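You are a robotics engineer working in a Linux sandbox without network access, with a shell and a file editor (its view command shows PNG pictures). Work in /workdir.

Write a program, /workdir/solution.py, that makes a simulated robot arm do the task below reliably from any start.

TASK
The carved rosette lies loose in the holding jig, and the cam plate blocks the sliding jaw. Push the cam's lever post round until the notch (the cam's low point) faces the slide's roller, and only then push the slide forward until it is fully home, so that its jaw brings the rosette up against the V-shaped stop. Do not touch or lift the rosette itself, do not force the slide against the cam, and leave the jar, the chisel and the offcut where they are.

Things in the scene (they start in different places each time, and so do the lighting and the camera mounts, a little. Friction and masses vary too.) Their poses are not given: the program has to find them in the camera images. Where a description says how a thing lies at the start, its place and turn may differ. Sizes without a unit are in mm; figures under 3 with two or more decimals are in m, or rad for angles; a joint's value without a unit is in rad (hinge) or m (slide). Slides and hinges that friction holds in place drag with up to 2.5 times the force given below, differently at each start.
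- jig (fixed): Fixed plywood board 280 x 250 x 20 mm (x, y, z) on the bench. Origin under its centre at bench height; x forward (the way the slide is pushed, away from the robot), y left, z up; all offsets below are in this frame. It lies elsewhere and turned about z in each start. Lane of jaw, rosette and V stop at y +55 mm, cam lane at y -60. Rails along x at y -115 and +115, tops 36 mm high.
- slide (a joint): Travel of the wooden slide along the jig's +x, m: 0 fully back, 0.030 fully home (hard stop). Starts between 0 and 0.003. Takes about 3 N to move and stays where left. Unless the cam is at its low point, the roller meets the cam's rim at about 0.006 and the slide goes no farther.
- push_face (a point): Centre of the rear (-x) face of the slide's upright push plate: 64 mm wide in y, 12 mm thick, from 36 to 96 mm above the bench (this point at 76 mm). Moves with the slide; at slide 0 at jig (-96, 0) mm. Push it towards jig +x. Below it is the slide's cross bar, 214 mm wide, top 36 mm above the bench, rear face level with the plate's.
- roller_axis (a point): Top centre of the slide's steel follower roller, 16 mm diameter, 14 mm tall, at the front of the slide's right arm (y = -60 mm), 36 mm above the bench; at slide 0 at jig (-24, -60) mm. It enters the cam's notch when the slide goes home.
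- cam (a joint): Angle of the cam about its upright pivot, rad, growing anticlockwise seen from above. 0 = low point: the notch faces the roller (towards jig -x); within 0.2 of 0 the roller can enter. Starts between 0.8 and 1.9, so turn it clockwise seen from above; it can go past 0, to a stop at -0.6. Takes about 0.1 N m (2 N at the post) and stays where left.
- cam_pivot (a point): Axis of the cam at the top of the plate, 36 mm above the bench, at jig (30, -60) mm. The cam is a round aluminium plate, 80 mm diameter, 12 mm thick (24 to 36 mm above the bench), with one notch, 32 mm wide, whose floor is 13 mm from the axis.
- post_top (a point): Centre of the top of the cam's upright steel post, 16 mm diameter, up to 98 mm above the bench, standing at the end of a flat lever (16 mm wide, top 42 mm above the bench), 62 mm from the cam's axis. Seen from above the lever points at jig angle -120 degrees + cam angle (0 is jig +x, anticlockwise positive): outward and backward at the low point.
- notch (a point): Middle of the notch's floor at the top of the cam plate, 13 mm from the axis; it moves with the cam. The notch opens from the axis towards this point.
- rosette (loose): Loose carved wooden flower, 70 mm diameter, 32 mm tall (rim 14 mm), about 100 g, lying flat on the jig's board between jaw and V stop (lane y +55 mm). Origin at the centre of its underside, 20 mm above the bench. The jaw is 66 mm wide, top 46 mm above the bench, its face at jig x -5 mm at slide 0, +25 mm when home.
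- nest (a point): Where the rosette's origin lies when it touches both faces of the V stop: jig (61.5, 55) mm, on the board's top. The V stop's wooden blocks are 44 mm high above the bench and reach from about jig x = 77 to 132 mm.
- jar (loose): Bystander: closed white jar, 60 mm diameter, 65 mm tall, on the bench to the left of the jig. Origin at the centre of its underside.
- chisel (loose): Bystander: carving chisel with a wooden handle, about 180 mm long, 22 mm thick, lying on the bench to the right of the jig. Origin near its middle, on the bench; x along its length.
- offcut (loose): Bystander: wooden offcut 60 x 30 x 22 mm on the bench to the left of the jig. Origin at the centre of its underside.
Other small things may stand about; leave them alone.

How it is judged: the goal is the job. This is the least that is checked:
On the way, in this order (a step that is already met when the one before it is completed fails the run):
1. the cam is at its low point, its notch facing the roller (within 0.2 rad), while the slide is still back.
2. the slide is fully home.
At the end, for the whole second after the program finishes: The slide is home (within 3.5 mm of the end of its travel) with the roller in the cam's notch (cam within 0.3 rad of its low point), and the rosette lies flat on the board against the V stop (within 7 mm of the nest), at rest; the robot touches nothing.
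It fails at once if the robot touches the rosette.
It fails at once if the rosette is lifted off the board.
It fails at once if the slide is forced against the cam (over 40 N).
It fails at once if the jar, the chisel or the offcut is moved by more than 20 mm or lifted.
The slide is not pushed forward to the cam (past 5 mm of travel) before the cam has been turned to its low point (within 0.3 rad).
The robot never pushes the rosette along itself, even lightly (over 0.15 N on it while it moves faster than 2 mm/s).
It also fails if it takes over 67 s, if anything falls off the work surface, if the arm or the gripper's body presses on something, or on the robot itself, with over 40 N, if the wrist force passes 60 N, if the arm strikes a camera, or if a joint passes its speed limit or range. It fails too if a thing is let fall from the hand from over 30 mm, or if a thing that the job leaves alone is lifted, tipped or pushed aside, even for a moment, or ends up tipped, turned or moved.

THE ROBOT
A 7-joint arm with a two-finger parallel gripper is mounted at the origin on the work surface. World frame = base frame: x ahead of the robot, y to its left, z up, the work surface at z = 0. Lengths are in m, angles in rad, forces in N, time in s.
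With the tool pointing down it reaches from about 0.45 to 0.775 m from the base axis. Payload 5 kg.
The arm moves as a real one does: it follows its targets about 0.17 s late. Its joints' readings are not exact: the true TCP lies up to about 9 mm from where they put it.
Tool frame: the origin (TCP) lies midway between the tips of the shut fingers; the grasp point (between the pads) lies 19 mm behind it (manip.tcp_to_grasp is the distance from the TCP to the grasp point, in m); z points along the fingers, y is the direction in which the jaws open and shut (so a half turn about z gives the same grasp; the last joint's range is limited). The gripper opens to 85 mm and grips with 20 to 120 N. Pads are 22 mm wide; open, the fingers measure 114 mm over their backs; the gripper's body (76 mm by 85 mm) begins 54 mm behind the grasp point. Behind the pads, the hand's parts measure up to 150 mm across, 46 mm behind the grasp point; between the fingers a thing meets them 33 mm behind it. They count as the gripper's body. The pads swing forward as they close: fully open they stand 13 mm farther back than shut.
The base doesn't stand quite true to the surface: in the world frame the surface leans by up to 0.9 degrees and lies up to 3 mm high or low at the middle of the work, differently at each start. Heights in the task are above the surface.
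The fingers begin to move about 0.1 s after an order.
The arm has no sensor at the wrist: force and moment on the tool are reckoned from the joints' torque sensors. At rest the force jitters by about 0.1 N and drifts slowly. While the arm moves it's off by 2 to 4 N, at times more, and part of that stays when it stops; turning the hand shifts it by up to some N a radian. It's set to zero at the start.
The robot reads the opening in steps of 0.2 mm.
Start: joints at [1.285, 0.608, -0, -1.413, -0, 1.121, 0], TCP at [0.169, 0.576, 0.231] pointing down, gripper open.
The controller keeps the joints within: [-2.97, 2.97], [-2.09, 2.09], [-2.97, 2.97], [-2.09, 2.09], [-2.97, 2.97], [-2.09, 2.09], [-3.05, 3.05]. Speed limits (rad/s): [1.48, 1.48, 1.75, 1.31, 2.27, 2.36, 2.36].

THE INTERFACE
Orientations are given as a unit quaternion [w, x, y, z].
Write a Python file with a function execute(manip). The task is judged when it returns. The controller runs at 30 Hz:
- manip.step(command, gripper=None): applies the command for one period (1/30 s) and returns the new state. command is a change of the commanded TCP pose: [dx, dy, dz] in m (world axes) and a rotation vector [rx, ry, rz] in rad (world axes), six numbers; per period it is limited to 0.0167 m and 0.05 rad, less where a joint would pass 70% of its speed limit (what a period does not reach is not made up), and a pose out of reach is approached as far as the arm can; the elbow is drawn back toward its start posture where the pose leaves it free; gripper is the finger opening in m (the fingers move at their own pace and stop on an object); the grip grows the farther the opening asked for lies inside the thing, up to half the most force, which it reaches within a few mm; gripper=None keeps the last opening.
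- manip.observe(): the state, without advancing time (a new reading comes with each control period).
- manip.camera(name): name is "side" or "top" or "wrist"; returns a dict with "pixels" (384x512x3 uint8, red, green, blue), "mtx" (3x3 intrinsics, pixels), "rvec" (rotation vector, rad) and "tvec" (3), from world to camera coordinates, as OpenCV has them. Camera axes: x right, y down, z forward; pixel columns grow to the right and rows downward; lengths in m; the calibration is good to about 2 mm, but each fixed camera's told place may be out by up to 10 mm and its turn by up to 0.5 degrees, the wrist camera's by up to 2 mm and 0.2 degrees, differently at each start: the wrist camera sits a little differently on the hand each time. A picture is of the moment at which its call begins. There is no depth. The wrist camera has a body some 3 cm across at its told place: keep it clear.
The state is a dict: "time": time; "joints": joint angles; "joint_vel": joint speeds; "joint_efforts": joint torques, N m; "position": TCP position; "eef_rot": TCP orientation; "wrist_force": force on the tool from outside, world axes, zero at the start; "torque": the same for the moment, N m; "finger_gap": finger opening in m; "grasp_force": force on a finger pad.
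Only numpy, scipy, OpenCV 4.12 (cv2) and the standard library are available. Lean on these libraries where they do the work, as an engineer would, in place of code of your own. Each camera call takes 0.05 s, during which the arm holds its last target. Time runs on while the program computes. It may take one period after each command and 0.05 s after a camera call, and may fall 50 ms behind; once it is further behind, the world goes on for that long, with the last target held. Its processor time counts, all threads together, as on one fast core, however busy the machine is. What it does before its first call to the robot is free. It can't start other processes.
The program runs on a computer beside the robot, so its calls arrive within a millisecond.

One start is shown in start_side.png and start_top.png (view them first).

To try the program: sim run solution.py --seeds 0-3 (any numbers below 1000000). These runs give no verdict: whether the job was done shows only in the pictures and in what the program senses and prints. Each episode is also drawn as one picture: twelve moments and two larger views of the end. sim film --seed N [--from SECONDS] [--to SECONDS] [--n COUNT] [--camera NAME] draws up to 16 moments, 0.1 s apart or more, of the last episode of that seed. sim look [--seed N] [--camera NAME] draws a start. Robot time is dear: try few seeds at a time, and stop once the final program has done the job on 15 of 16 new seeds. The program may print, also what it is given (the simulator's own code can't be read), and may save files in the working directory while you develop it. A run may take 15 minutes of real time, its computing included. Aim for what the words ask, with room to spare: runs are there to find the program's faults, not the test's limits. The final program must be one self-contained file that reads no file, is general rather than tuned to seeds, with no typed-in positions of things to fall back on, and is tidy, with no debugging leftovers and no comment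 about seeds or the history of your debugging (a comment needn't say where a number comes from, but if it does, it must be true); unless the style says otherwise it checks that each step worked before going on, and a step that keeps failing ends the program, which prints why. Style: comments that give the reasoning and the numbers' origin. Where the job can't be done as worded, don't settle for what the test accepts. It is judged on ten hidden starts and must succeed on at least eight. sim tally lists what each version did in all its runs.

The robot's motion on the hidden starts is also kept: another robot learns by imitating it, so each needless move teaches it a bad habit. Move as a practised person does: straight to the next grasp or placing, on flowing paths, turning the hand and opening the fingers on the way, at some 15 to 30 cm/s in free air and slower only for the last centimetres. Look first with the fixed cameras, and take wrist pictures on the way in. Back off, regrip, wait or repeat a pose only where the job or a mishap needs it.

View /workdir/start_side.png

View /workdir/start_top.png

```bash
cd /workdir; ls -la; sim --help; sim run --help; sim look --help; sim film --help; python3 -c "import cv2, scipy; print(cv2.__version__, scipy.__version__)"; nproc
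```

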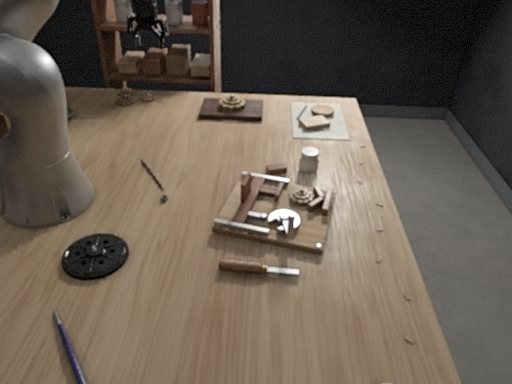

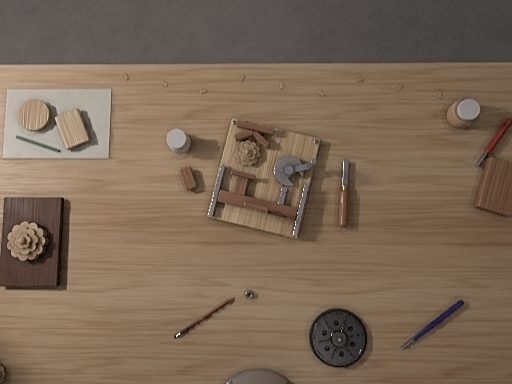

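```text
total 536
drwxr-xr-x  3 agent agent   4096 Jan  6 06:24 .
drwxr-xr-x 23 root  root    4096 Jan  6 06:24 ..
drwxr-xr-x  2 agent agent   4096 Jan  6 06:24 pics
-rw-r--r--  1 agent agent 271237 Jan  1  1970 start_side.png
-rw-r--r--  1 agent agent 258324 Jan  1  1970 start_top.png
usage: sim [-h] {run,look,film,tally} ...

positional arguments:
  {run,look,film,tally}

options:
  -h, --help            show this help message and exit
usage: sim run [-h] [--seeds SEEDS] [--film] program

positional arguments:
  program

options:
  -h, --help     show this help message and exit
  --seeds SEEDS
  --film
usage: sim look [-h] [--seed SEED] [--camera CAMERA]

options:
  -h, --help       show this help message and exit
  --seed SEED
  --camera CAMERA
usage: sim film [-h] [--seed SEED] [--from START] [--to STOP] [--n N]
                [--camera CAMERA]

options:
  -h, --help       show this help message and exit
  --seed SEED
  --from START
  --to STOP
  --n N
  --camera CAMERA
4.12.0 1.16.1
4
```

```bash
cd /workdir; for s in 0 1 2; do sim look --seed $s --camera top; done; sim look --seed 0 --camera wrist; sim look --seed 0; ls -la pics; python3 -c "
import cv2
a=cv2.imread('start_top.png')[100:260,170:370]; b=cv2.imread('start_side.png')[130:290,180:380]
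import numpy as np
cv2.imwrite('/tmp/z.png',cv2.resize(np.vstack([a,b]),None,fx=5,fy=5,interpolation=cv2.INTER_CUBIC))"
```

View /tmp/z.png

```text
picture: /workdir/pics/look_1.png
picture: /workdir/pics/look_2.png
picture: /workdir/pics/look_3.png
picture: /workdir/pics/look_4.png
picture: /workdir/pics/look_5.png
total 1316
drwxr-xr-x 2 agent agent   4096 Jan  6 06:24 .
drwxr-xr-x 3 agent agent   4096 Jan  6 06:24 ..
-rw-r--r-- 1 agent agent 255698 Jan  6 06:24 look_1.png
-rw-r--r-- 1 agent agent 261805 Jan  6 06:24 look_2.png
-rw-r--r-- 1 agent agent 256248 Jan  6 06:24 look_3.png
-rw-r--r-- 1 agent agent 288399 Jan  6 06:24 look_4.png
-rw-r--r-- 1 agent agent 269286 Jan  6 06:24 look_5.png
```

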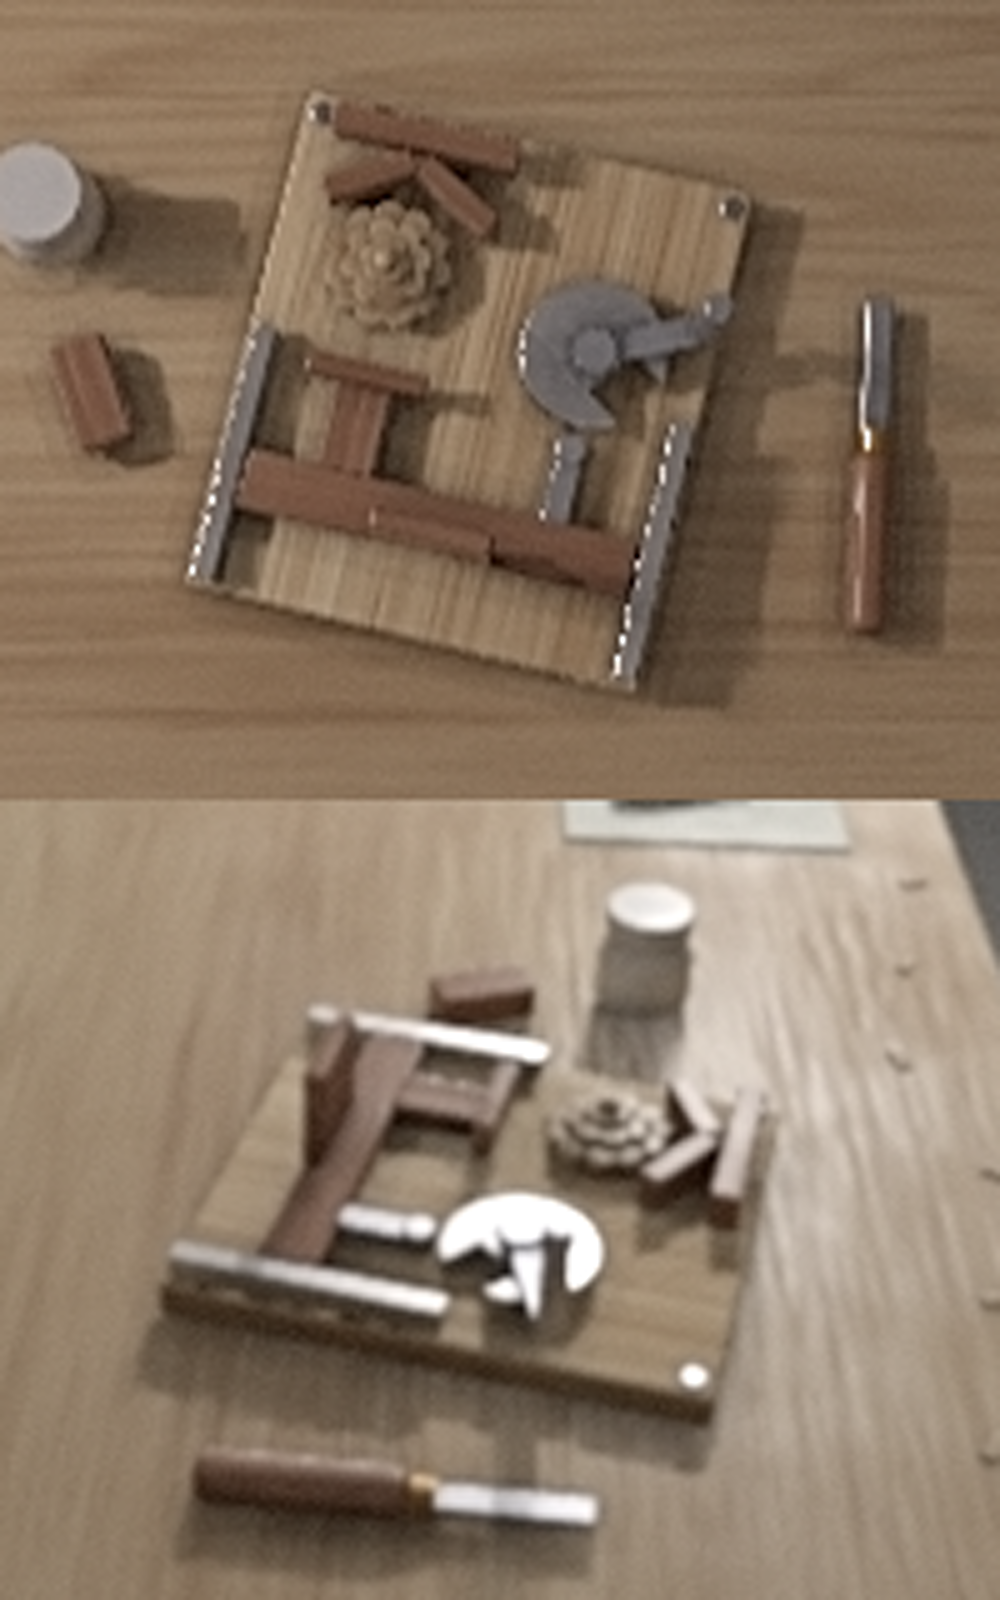

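```bash
cd /workdir; python3 -c "
import cv2, numpy as np
a=[cv2.imread(f'pics/look_{i}.png') for i in range(1,5)]
print([x.shape for x in a])
cv2.imwrite('/tmp/z.png',np.vstack([np.hstack(a[:2]),np.hstack(a[2:])]))"
```

View /tmp/z.png

```text
[(384, 512, 3), (384, 512, 3), (384, 512, 3), (384, 512, 3)]
```

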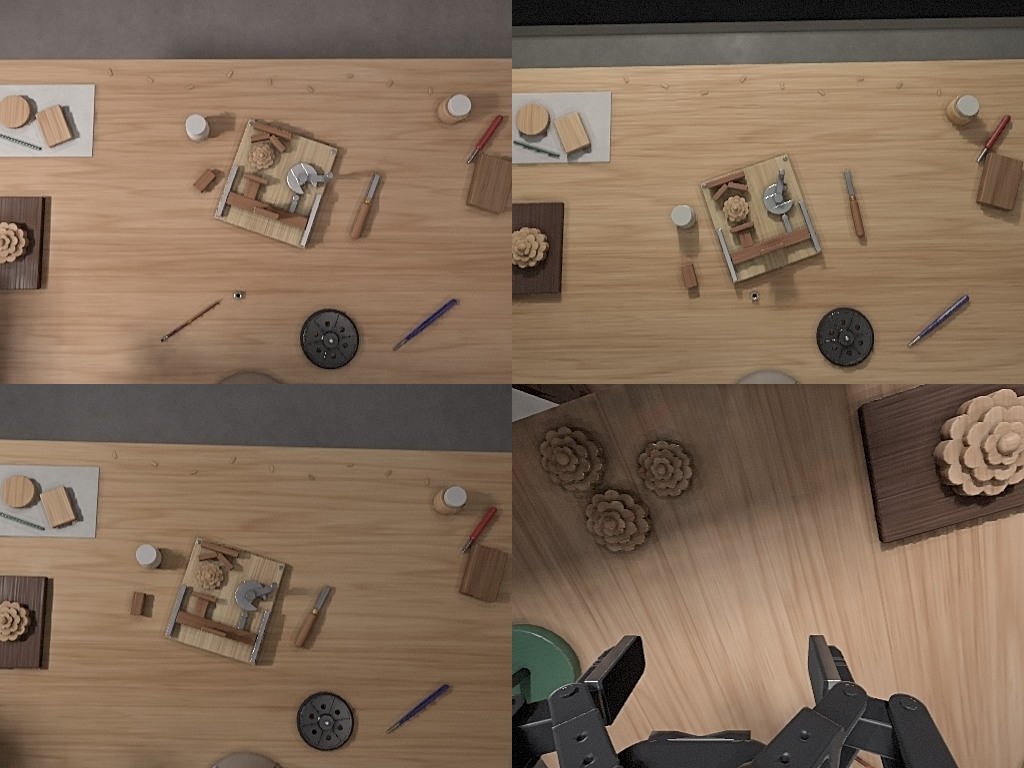

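```bash
mkdir -p /workdir/dev /workdir/data; cd /workdir; cat > dev/snap.py <<'E'
import pickle, numpy as np, time, os
def execute(manip):
    s=manip.observe()
    d={'state':s}
    for n in ('top','side','wrist'): d[n]=manip.camera(n)
    k=len([f for f in os.listdir('/workdir/data') if f.startswith('snap')])
    name='/workdir/data/snap_%d.pkl'%time.time_ns()
    pickle.dump(d,open(name,'wb'))
    print(name, manip.tcp_to_grasp)
    if k==0:
        print(s,[a for a in dir(manip) if a[0]!='_'])
        for n in ('top','side','wrist'): print(n,{k:v for k,v in d[n].items() if k!='pixels'})
E
time sim run dev/snap.py --seeds 0-11; ls data
```

```text
seed 0: ran (1.45 s)
  peaks (forces smoothed over 0.04 s; joint_speed as a share of its limit): {'wrist_N': 0.04, 'joint_speed': 0.0}
  printed:
    /workdir/data/snap_1799216709848970281.pkl 0.0187
seed 1: ran (1.45 s)
  peaks (forces smoothed over 0.04 s; joint_speed as a share of its limit): {'wrist_N': 0.02, 'joint_speed': 0.0}
  printed:
    /workdir/data/snap_1799216709718985709.pkl 0.0187
seed 2: ran (1.45 s)
  peaks (forces smoothed over 0.04 s; joint_speed as a share of its limit): {'wrist_N': 0.02, 'joint_speed': 0.0}
  printed:
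    /workdir/data/snap_1799216709677420321.pkl 0.0187
    {'time': 0.0, 'joints': array([ 1.28500665e+00,  6.07802354e-01,  3.75810810e-06, -1.41319870e+00,
           -3.67727713e-06,  1.12060542e+00,  1.03377821e-06]), 'joint_vel': array([ 6.75019973e-04,  2.89732853e-04,  6.90685773e-04, -8.13495660e-04,
            4.62390715e-04,  7.73841281e-05,  2.67804381e-04]), 'joint_efforts': array([-4.25759639e-02, -5.84094147e+01, -5.10371972e-01,  2.38865985e+01,
           -6.31695864e-01, -1.75848698e-03, -1.25587192e-03]), 'position': array([0.16914415, 0.57565076, 0.23132015]), 'eef_rot': array([ 4.60677657e-06,  8.00597177e-01,  5.99202938e-01, -5.18320850e-06]), 'wrist_force': array([0., 0., 0.]), 'torque': array([ 0.00116579,  0.00608202, -0.0033125 ]), 'grasp_force': 0.0, 'finger_gap': 0.08532300000000001} ['Unreachable', 'camera', 'observe', 'step', 'tcp_to_grasp']
    top {'mtx': array([[458.82570577,   0.        , 251.53224944],
           [  0.        , 458.82570577, 192.93038282],
           [  0.        ,   0.        ,   1.        ]]), 'rvec': array([ 2.17731355, -2.14531499,  0.15510008]), 'tvec': array([-0.01453111,  0.58450902,  1.1805044 ])}
    side {'mtx': array([[435.59925611,   0.        , 249.76405695],
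           [  0.        , 435.59925611, 182.90248714],
           [  0.        ,   0.        ,   1.        ]]), 'rvec': array([2.18626585, 0.03534128, 0.00533227]), 'tvec': array([-0.5884309 ,  0.04613187,  1.20071597])}
    wrist {'mtx': array([[287.25916478,   0.        , 252.17381436],
           [  0.        , 287.25916478, 191.58127365],
           [  0.        ,   0.        ,   1.        ]]), 'rvec': array([-2.78336598,  0.39864288,  0.06557662]), 'tvec': array([-0.02285597,  0.525004  ,  0.57659618])}
seed 3: ran (1.45 s)
  peaks (forces smoothed over 0.04 s; joint_speed as a share of its limit): {'wrist_N': 0.03, 'joint_speed': 0.0}
  printed:
    /workdir/data/snap_1799216710354389041.pkl 0.0187
seed 4: ran (1.45 s)
  peaks (forces smoothed over 0.04 s; joint_speed as a share of its limit): {'wrist_N': 0.02, 'joint_speed': 0.0}
  printed:
    /workdir/data/snap_1799216713080521328.pkl 0.0187
seed 5: ran (1.45 s)
  peaks (forces smoothed over 0.04 s; joint_speed as a share of its limit): {'wrist_N': 0.02, 'joint_speed': 0.0}
  printed:
    /workdir/data/snap_1799216713016238932.pkl 0.0187
seed 6: ran (1.45 s)
  peaks (forces smoothed over 0.04 s; joint_speed as a share of its limit): {'wrist_N': 0.04, 'joint_speed': 0.0}
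  printed:
    /workdir/data/snap_1799216713262609197.pkl 0.0187
seed 7: ran (1.45 s)
  peaks (forces smoothed over 0.04 s; joint_speed as a share of its limit): {'wrist_N': 0.03, 'joint_speed': 0.0}
  printed:
    /workdir/data/snap_1799216713426863428.pkl 0.0187
seed 8: ran (1.45 s)
  peaks (forces smoothed over 0.04 s; joint_speed as a share of its limit): {'wrist_N': 0.02, 'joint_speed': 0.0}
  printed:
    /workdir/data/snap_1799216716043776372.pkl 0.0187
seed 9: ran (1.45 s)
  peaks (forces smoothed over 0.04 s; joint_speed as a share of its limit): {'wrist_N': 0.02, 'joint_speed': 0.0}
  printed:
    /workdir/data/snap_1799216716274494048.pkl 0.0187
seed 10: ran (1.45 s)
  peaks (forces smoothed over 0.04 s; joint_speed as a share of its limit): {'wrist_N': 0.03, 'joint_speed': 0.0}
  printed:
    /workdir/data/snap_1799216716441812088.pkl 0.0187
seed 11: ran (1.45 s)
  peaks (forces smoothed over 0.04 s; joint_speed as a share of its limit): {'wrist_N': 0.03, 'joint_speed': 0.0}
  printed:
    /workdir/data/snap_1799216716732088981.pkl 0.0187
12 run
snap_1799216709677420321.pkl
snap_1799216709718985709.pkl
snap_1799216709848970281.pkl
snap_1799216710354389041.pkl
snap_1799216713016238932.pkl
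snap_1799216713080521328.pkl
snap_1799216713262609197.pkl
snap_1799216713426863428.pkl
snap_1799216716043776372.pkl
snap_1799216716274494048.pkl
snap_1799216716441812088.pkl
snap_1799216716732088981.pkl

real	0m9.622s
user	0m0.029s
sys	0m0.004s
```

```bash
cd /workdir/data; i=0; for p in 848970281 718985709 677420321 354389041 080521328 016238932 262609197 426863428 043776372 274494048 441812088 732088981; do mv snap_*$p.pkl s$i.pkl; i=$((i+1)); done; cd ..; cat > dev/v.py <<'E'
import pickle,cv2,numpy as np
from scipy.spatial.transform import Rotation as R
np.set_printoptions(precision=4,suppress=True)
T=[]
for i in range(12):
    d=pickle.load(open(f'data/s{i}.pkl','rb'))
    for n in ('top','side','wrist'):
        c=d[n]; Rm=cv2.Rodrigues(c['rvec'])[0]; C=-Rm.T@c['tvec']
        if n=='wrist':
            s=d['state']; Rt=R.from_quat(s['eef_rot'],scalar_first=True).as_matrix()
            print(n,Rt.T@(C-s['position']),(Rt.T@Rm.T).ravel(),c['mtx'][0,0])
        elif i<3: print(n,C,Rm[2],c['mtx'][0,0])
    T.append(cv2.resize(d['top']['pixels'][100:300,150:370,::-1],None,fx=2,fy=2,interpolation=cv2.INTER_CUBIC))
print(Rt)
cv2.imwrite('/tmp/z.png',np.vstack([np.hstack(T[i:i+4]) for i in (0,4,8)]))
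E
python3 dev/v.py
```

View /tmp/z.png

```text
top [ 0.439  -0.014   1.2217] [ 0.1192  0.0054 -0.9929] 458.8257057714131
side [ 0.6032 -0.9582  0.7088] [-0.0264  0.837  -0.5466] 435.5992561123647
wrist [ 0.0844  0.0215 -0.1425] [ 0.0014 -0.9453 -0.3262  1.      0.0011  0.0013 -0.0009 -0.3262  0.9453] 287.25916478400353
top [0.4316 0.0093 1.2386] [ 0.1167  0.0025 -0.9932] 458.8257057714131
side [ 0.6118 -0.9377  0.7291] [-0.0323  0.8232 -0.5668] 435.5992561123647
wrist [ 0.0844  0.0215 -0.1425] [ 0.0014 -0.9453 -0.3262  1.      0.0011  0.0013 -0.0009 -0.3262  0.9453] 287.25916478400353
top [0.4278 0.0104 1.2459] [ 0.1287 -0.0134 -0.9916] 458.8257057714131
side [ 0.5981 -0.9397  0.7412] [-0.0093  0.8163 -0.5776] 435.5992561123647
wrist [ 0.0844  0.0215 -0.1425] [ 0.0014 -0.9453 -0.3262  1.      0.0011  0.0013 -0.0009 -0.3262  0.9453] 287.25916478400353
wrist [ 0.0844  0.0215 -0.1425] [ 0.0014 -0.9453 -0.3262  1.      0.0011  0.0013 -0.0009 -0.3262  0.9453] 287.25916478400353
wrist [ 0.0844  0.0215 -0.1425] [ 0.0014 -0.9453 -0.3262  1.      0.0011  0.0013 -0.0009 -0.3262  0.9453] 287.25916478400353
wrist [ 0.0844  0.0215 -0.1425] [ 0.0014 -0.9453 -0.3262  1.      0.0011  0.0013 -0.0009 -0.3262  0.9453] 287.25916478400353
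wrist [ 0.0844  0.0215 -0.1425] [ 0.0014 -0.9453 -0.3262  1.      0.0011  0.0013 -0.0009 -0.3262  0.9453] 287.25916478400353
wrist [ 0.0844  0.0215 -0.1425] [ 0.0014 -0.9453 -0.3262  1.      0.0011  0.0013 -0.0009 -0.3262  0.9453] 287.25916478400353
wrist [ 0.0844  0.0215 -0.1425] [ 0.0014 -0.9453 -0.3262  1.      0.0011  0.0013 -0.0009 -0.3262  0.9453] 287.25916478400353
wrist [ 0.0844  0.0215 -0.1425] [ 0.0014 -0.9453 -0.3262  1.      0.0011  0.0013 -0.0009 -0.3262  0.9453] 287.25916478400353
wrist [ 0.0844  0.0215 -0.1425] [ 0.0014 -0.9453 -0.3262  1.      0.0011  0.0013 -0.0009 -0.3262  0.9453] 287.25916478400353
wrist [ 0.0844  0.0215 -0.1425] [ 0.0014 -0.9453 -0.3262  1.      0.0011  0.0013 -0.0009 -0.3262  0.9453] 287.25916478400353
[[ 0.2819  0.9594 -0.    ]
 [ 0.9594 -0.2819 -0.    ]
 [-0.     -0.     -1.    ]]
```

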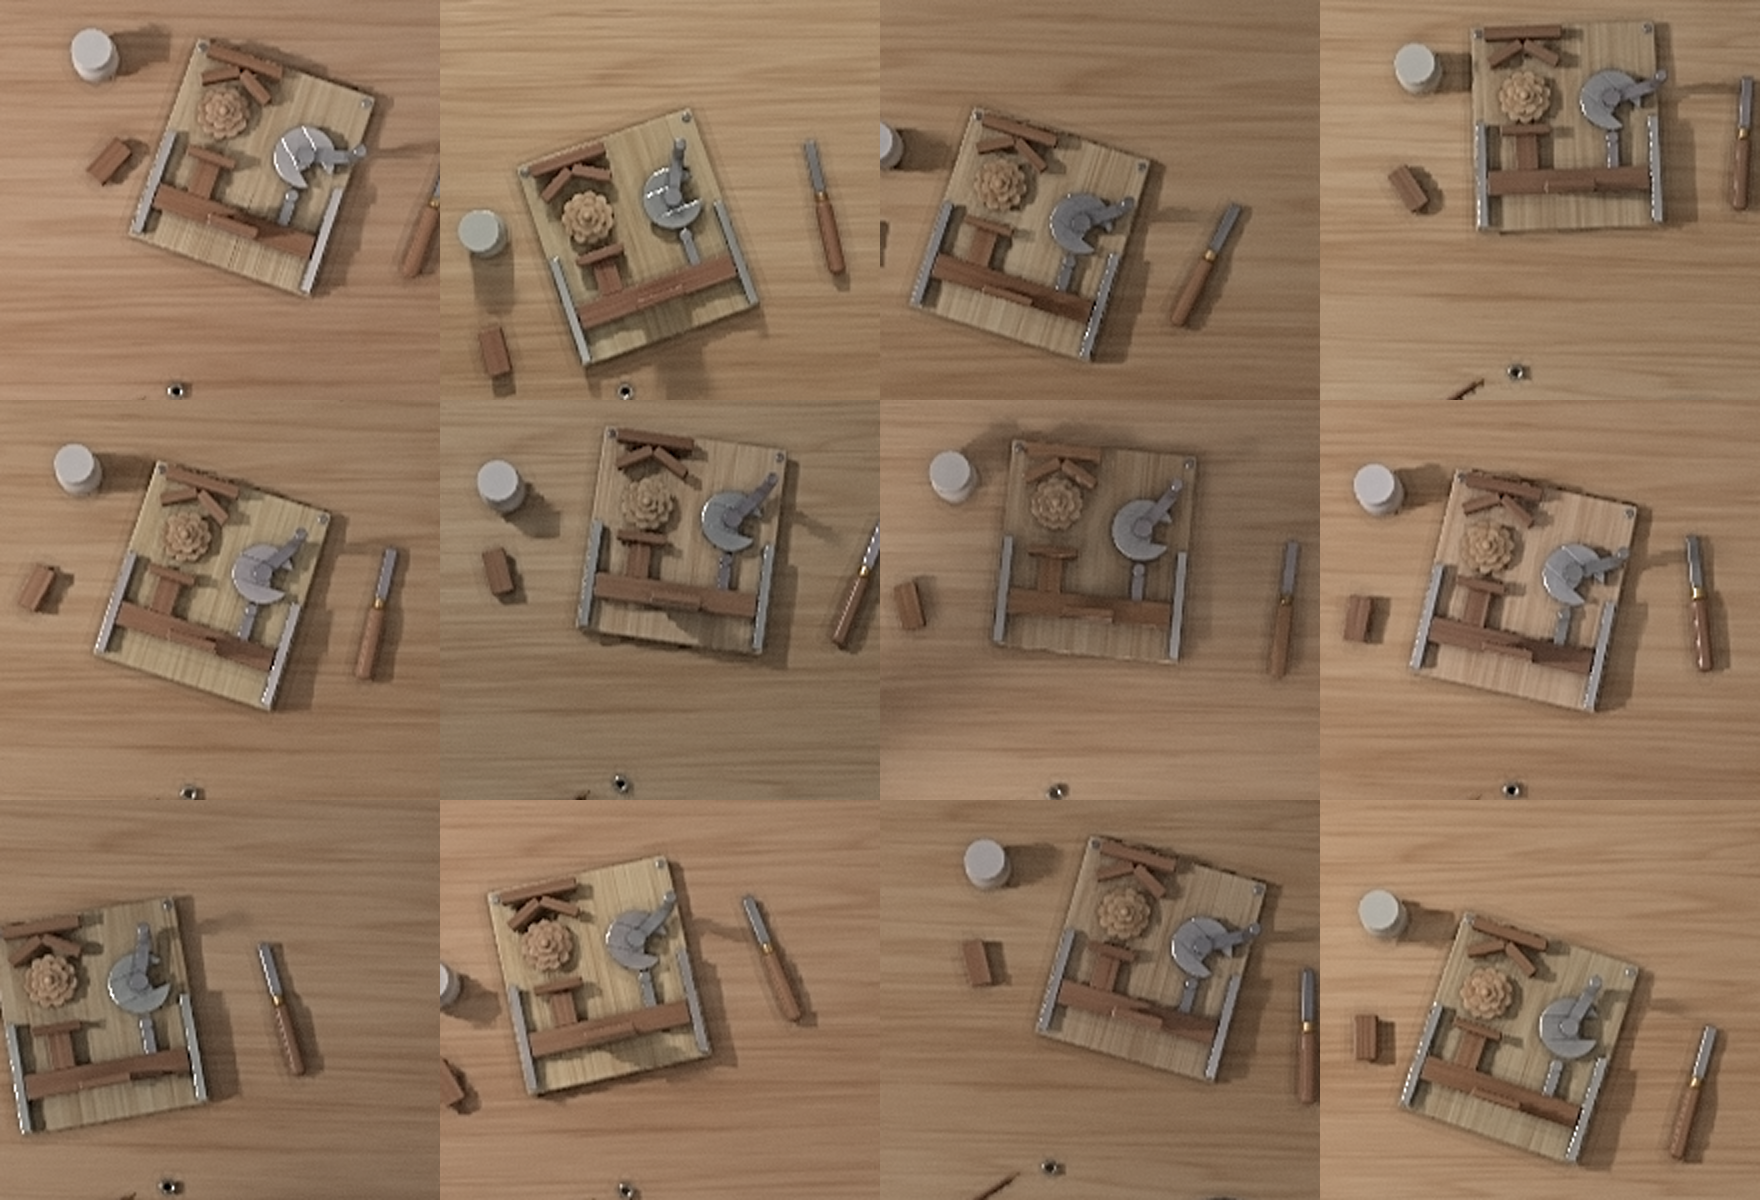

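```bash
cd /workdir; cat > dev/v2.py <<'E'
import pickle,cv2,numpy as np
T=[]
for i in (0,1,5,6):
    d=pickle.load(open(f'data/s{i}.pkl','rb'))
    p=d['top']['pixels']; f=cv2.GaussianBlur(p.astype(np.float32),(0,0),0.7)+4
    L=np.log(f); a=L[...,0]-L[...,1]; b=L[...,1]-L[...,2]
    print(np.median(a[100:300,150:370]),np.median(b[100:300,150:370]))
    ims=[p[...,::-1]]+[cv2.applyColorMap(np.clip(x*255,0,255).astype(np.uint8),cv2.COLORMAP_TURBO) for x in ((a+.1)/.7,(b+.1)/.7,(a-0.7*b+.2)/.5)]
    T.append(np.hstack([cv2.resize(x[100:300,150:370],None,fx=2,fy=2) for x in ims]))
cv2.imwrite('/tmp/z.png',np.vstack(T))
E
python3 dev/v2.py
```

View /tmp/z.png

```text
0.22299075 0.21525788
0.18266392 0.24667549
0.1699729 0.22374964
0.20232105 0.21897769
```

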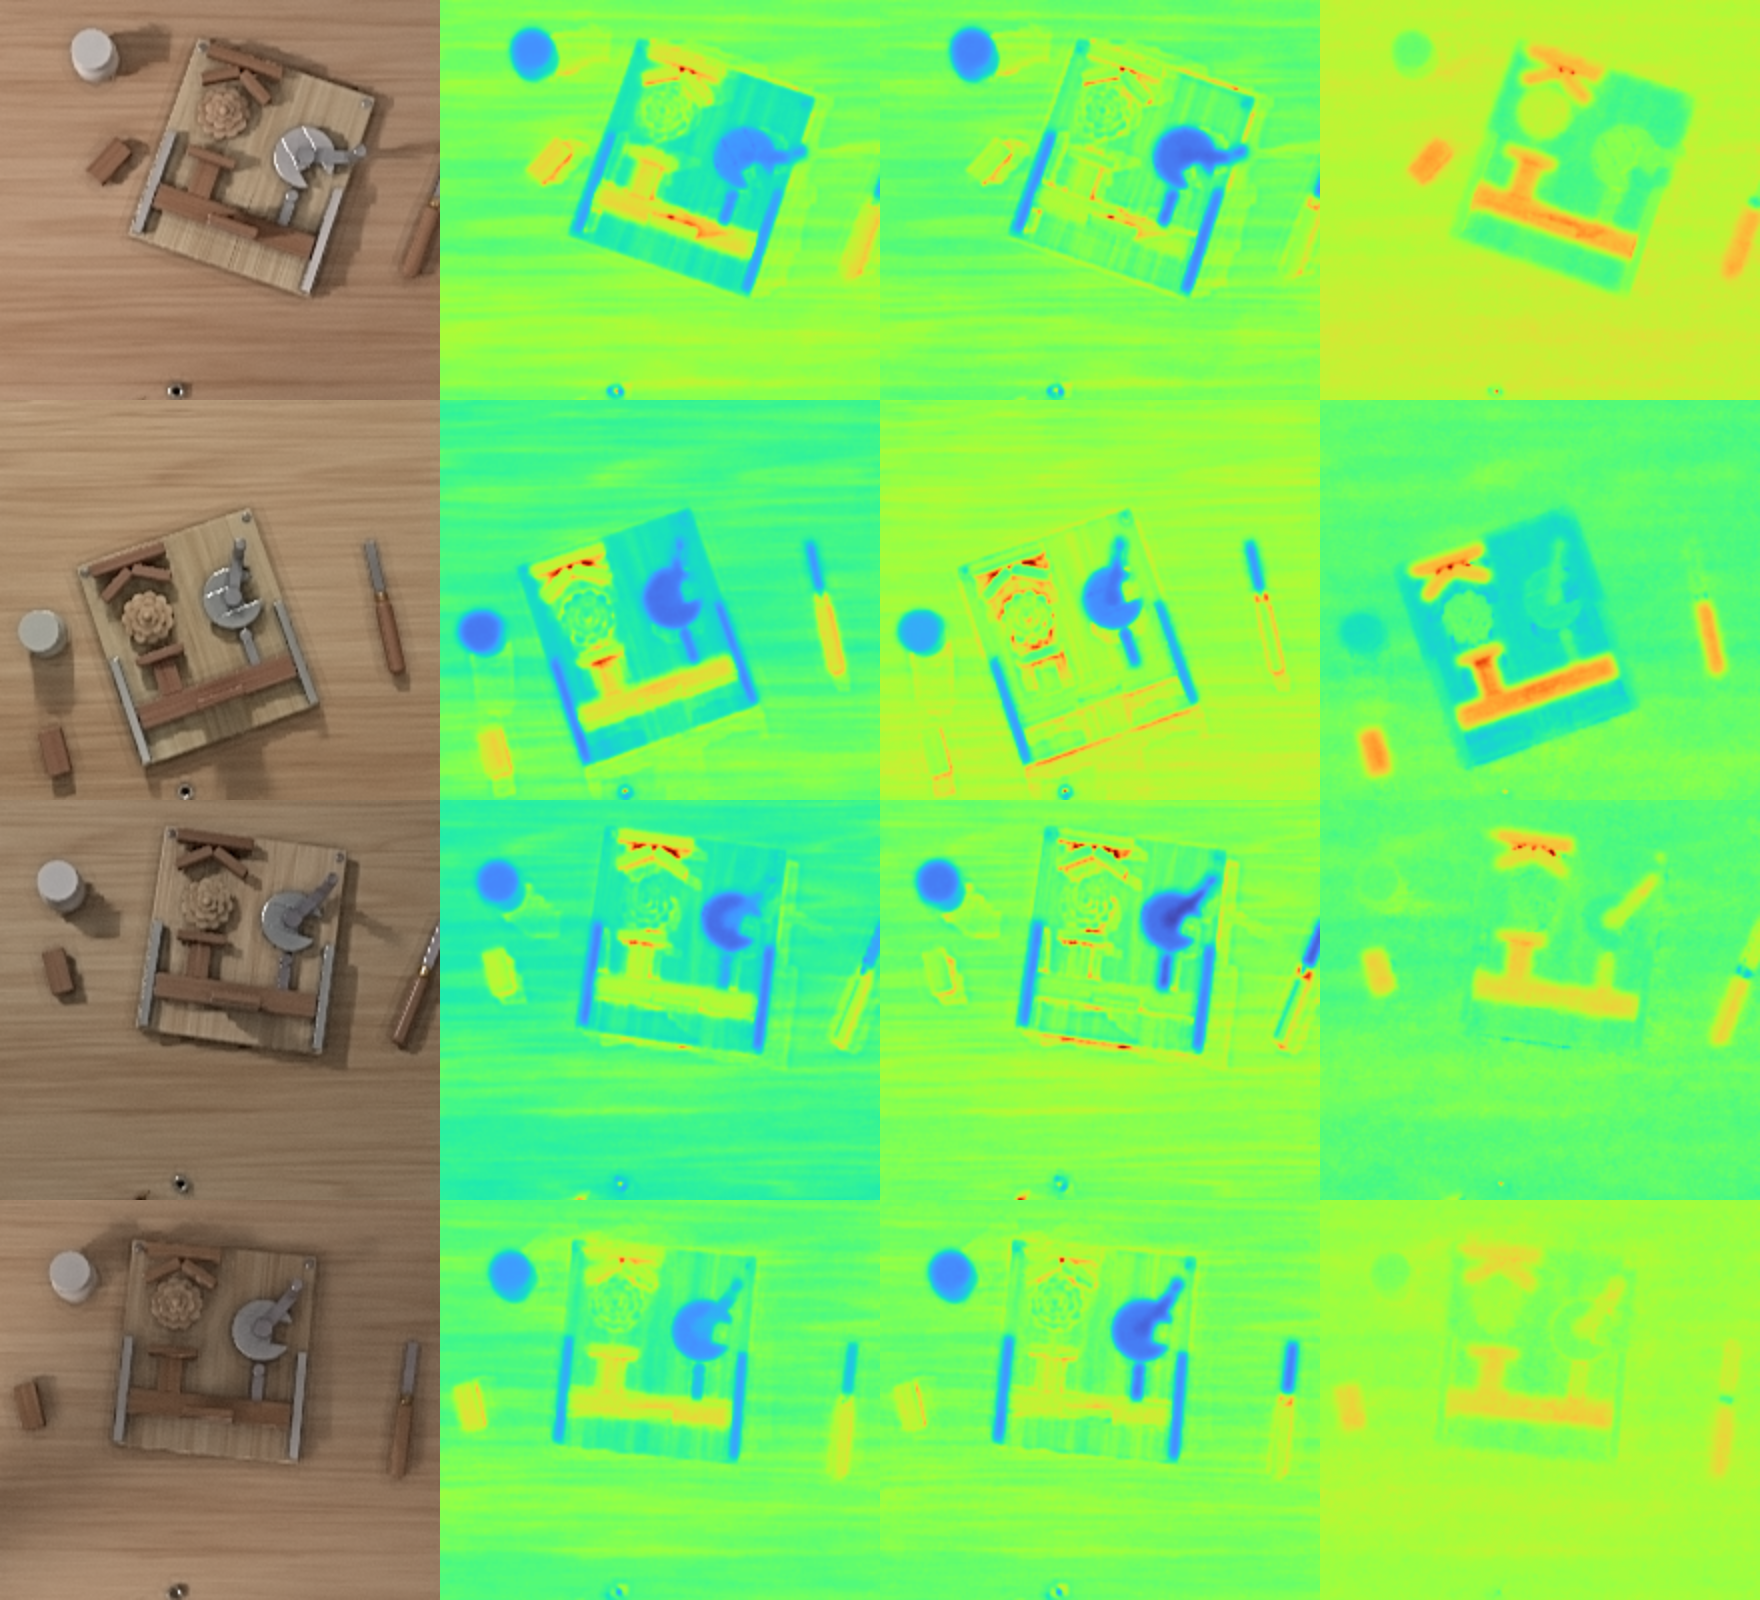

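```bash
cd /workdir; cat > dev/coarse.py <<'E'
import pickle,cv2,numpy as np,time
def chroma(p):
    L=np.log(cv2.GaussianBlur(p.astype(np.float32),(0,0),0.7)+8)
    return np.dstack([L[...,0]-L[...,1],L[...,1]-L[...,2]])
def proj(c,P):
    Q=P@cv2.Rodrigues(np.asarray(c['rvec']))[0].T+c['tvec']; Q=Q@c['mtx'].T
    return Q[...,:2]/Q[...,2:]
def samp(c,img,P,fl=cv2.INTER_LINEAR):
    return cv2.remap(img,proj(c,P).astype(np.float32),None,fl,borderMode=cv2.BORDER_REPLICATE)
def tmpl(x,y):
    box=lambda a,b,c,d:(x>a)&(x<b)&(y>c)&(y<d)
    m=box(-140,-5,109,121)|box(-140,-5,-121,-109)|(np.hypot(x-30,y+60)<40)|box(-66,-16,-67,-53)
    r=box(-96,-66,-107,107)|box(-66,-15,40,70)|box(-15,-5,22,88)|box(105,132,10,100)
    return np.dstack([1.*r-m,0.3*r-1.5*m]).astype(np.float32)
def coarse(c):
    xs=np.arange(.25,.95,.004); ys=np.arange(-.45,.45,.004)
    X,Y=np.meshgrid(xs,ys,indexing='ij'); im=samp(c,chroma(c['pixels']),np.dstack([X,Y,X*0+.036]))
    g=np.arange(-42,43)*4.; U,V=np.meshgrid(g,g,indexing='ij'); best=[]
    for a in np.radians(np.arange(-60,61,2)):
        t=cv2.GaussianBlur(tmpl(U*np.cos(a)+V*np.sin(a),-U*np.sin(a)+V*np.cos(a)),(0,0),.8)
        _,s,_,l=cv2.minMaxLoc(cv2.matchTemplate(im,t,cv2.TM_CCOEFF_NORMED))
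        best.append((s,xs[l[1]+42],ys[l[0]+42],a))
    return max(best)
if __name__=='__main__':
    acc=0
    for i in range(12):
        c=pickle.load(open(f'data/s{i}.pkl','rb'))['top']; t=time.process_time(); s,x,y,a=coarse(c); print(i,np.round([s,x,y,a,time.process_time()-t],3))
        g=np.arange(160,-160,-1/3)/1000; U,V=np.meshgrid(g,g,indexing='ij')
        acc=acc+samp(c,c['pixels'],np.dstack([x+U*np.cos(a)-V*np.sin(a),y+U*np.sin(a)+V*np.cos(a),U*0+.036]),cv2.INTER_CUBIC)/12.
    cv2.imwrite('/tmp/z.png',np.clip(acc[...,::-1]*1.3,0,255))
E
python3 dev/coarse.py
```

View /tmp/z.png

```text
0 [ 0.807  0.614 -0.074 -0.349  0.274]
1 [0.796 0.51  0.022 0.314 0.176]
2 [ 0.818  0.526  0.062 -0.279  0.182]
3 [ 0.825  0.646 -0.038  0.07   0.182]
4 [ 0.765  0.59  -0.002 -0.314  0.188]
5 [ 0.809  0.634 -0.058 -0.14   0.182]
6 [ 0.863  0.634 -0.026 -0.105  0.196]
7 [ 0.795  0.578  0.014 -0.209  0.183]
8 [0.765 0.538 0.122 0.209 0.182]
9 [0.715 0.614 0.062 0.175 0.197]
10 [ 0.801  0.602 -0.102 -0.244  0.193]
11 [ 0.784  0.506  0.022 -0.314  0.2  ]
[ WARN:0@2.984] global loadsave.cpp:1063 imwrite_ Unsupported depth image for selected encoder is fallbacked to CV_8U.
```

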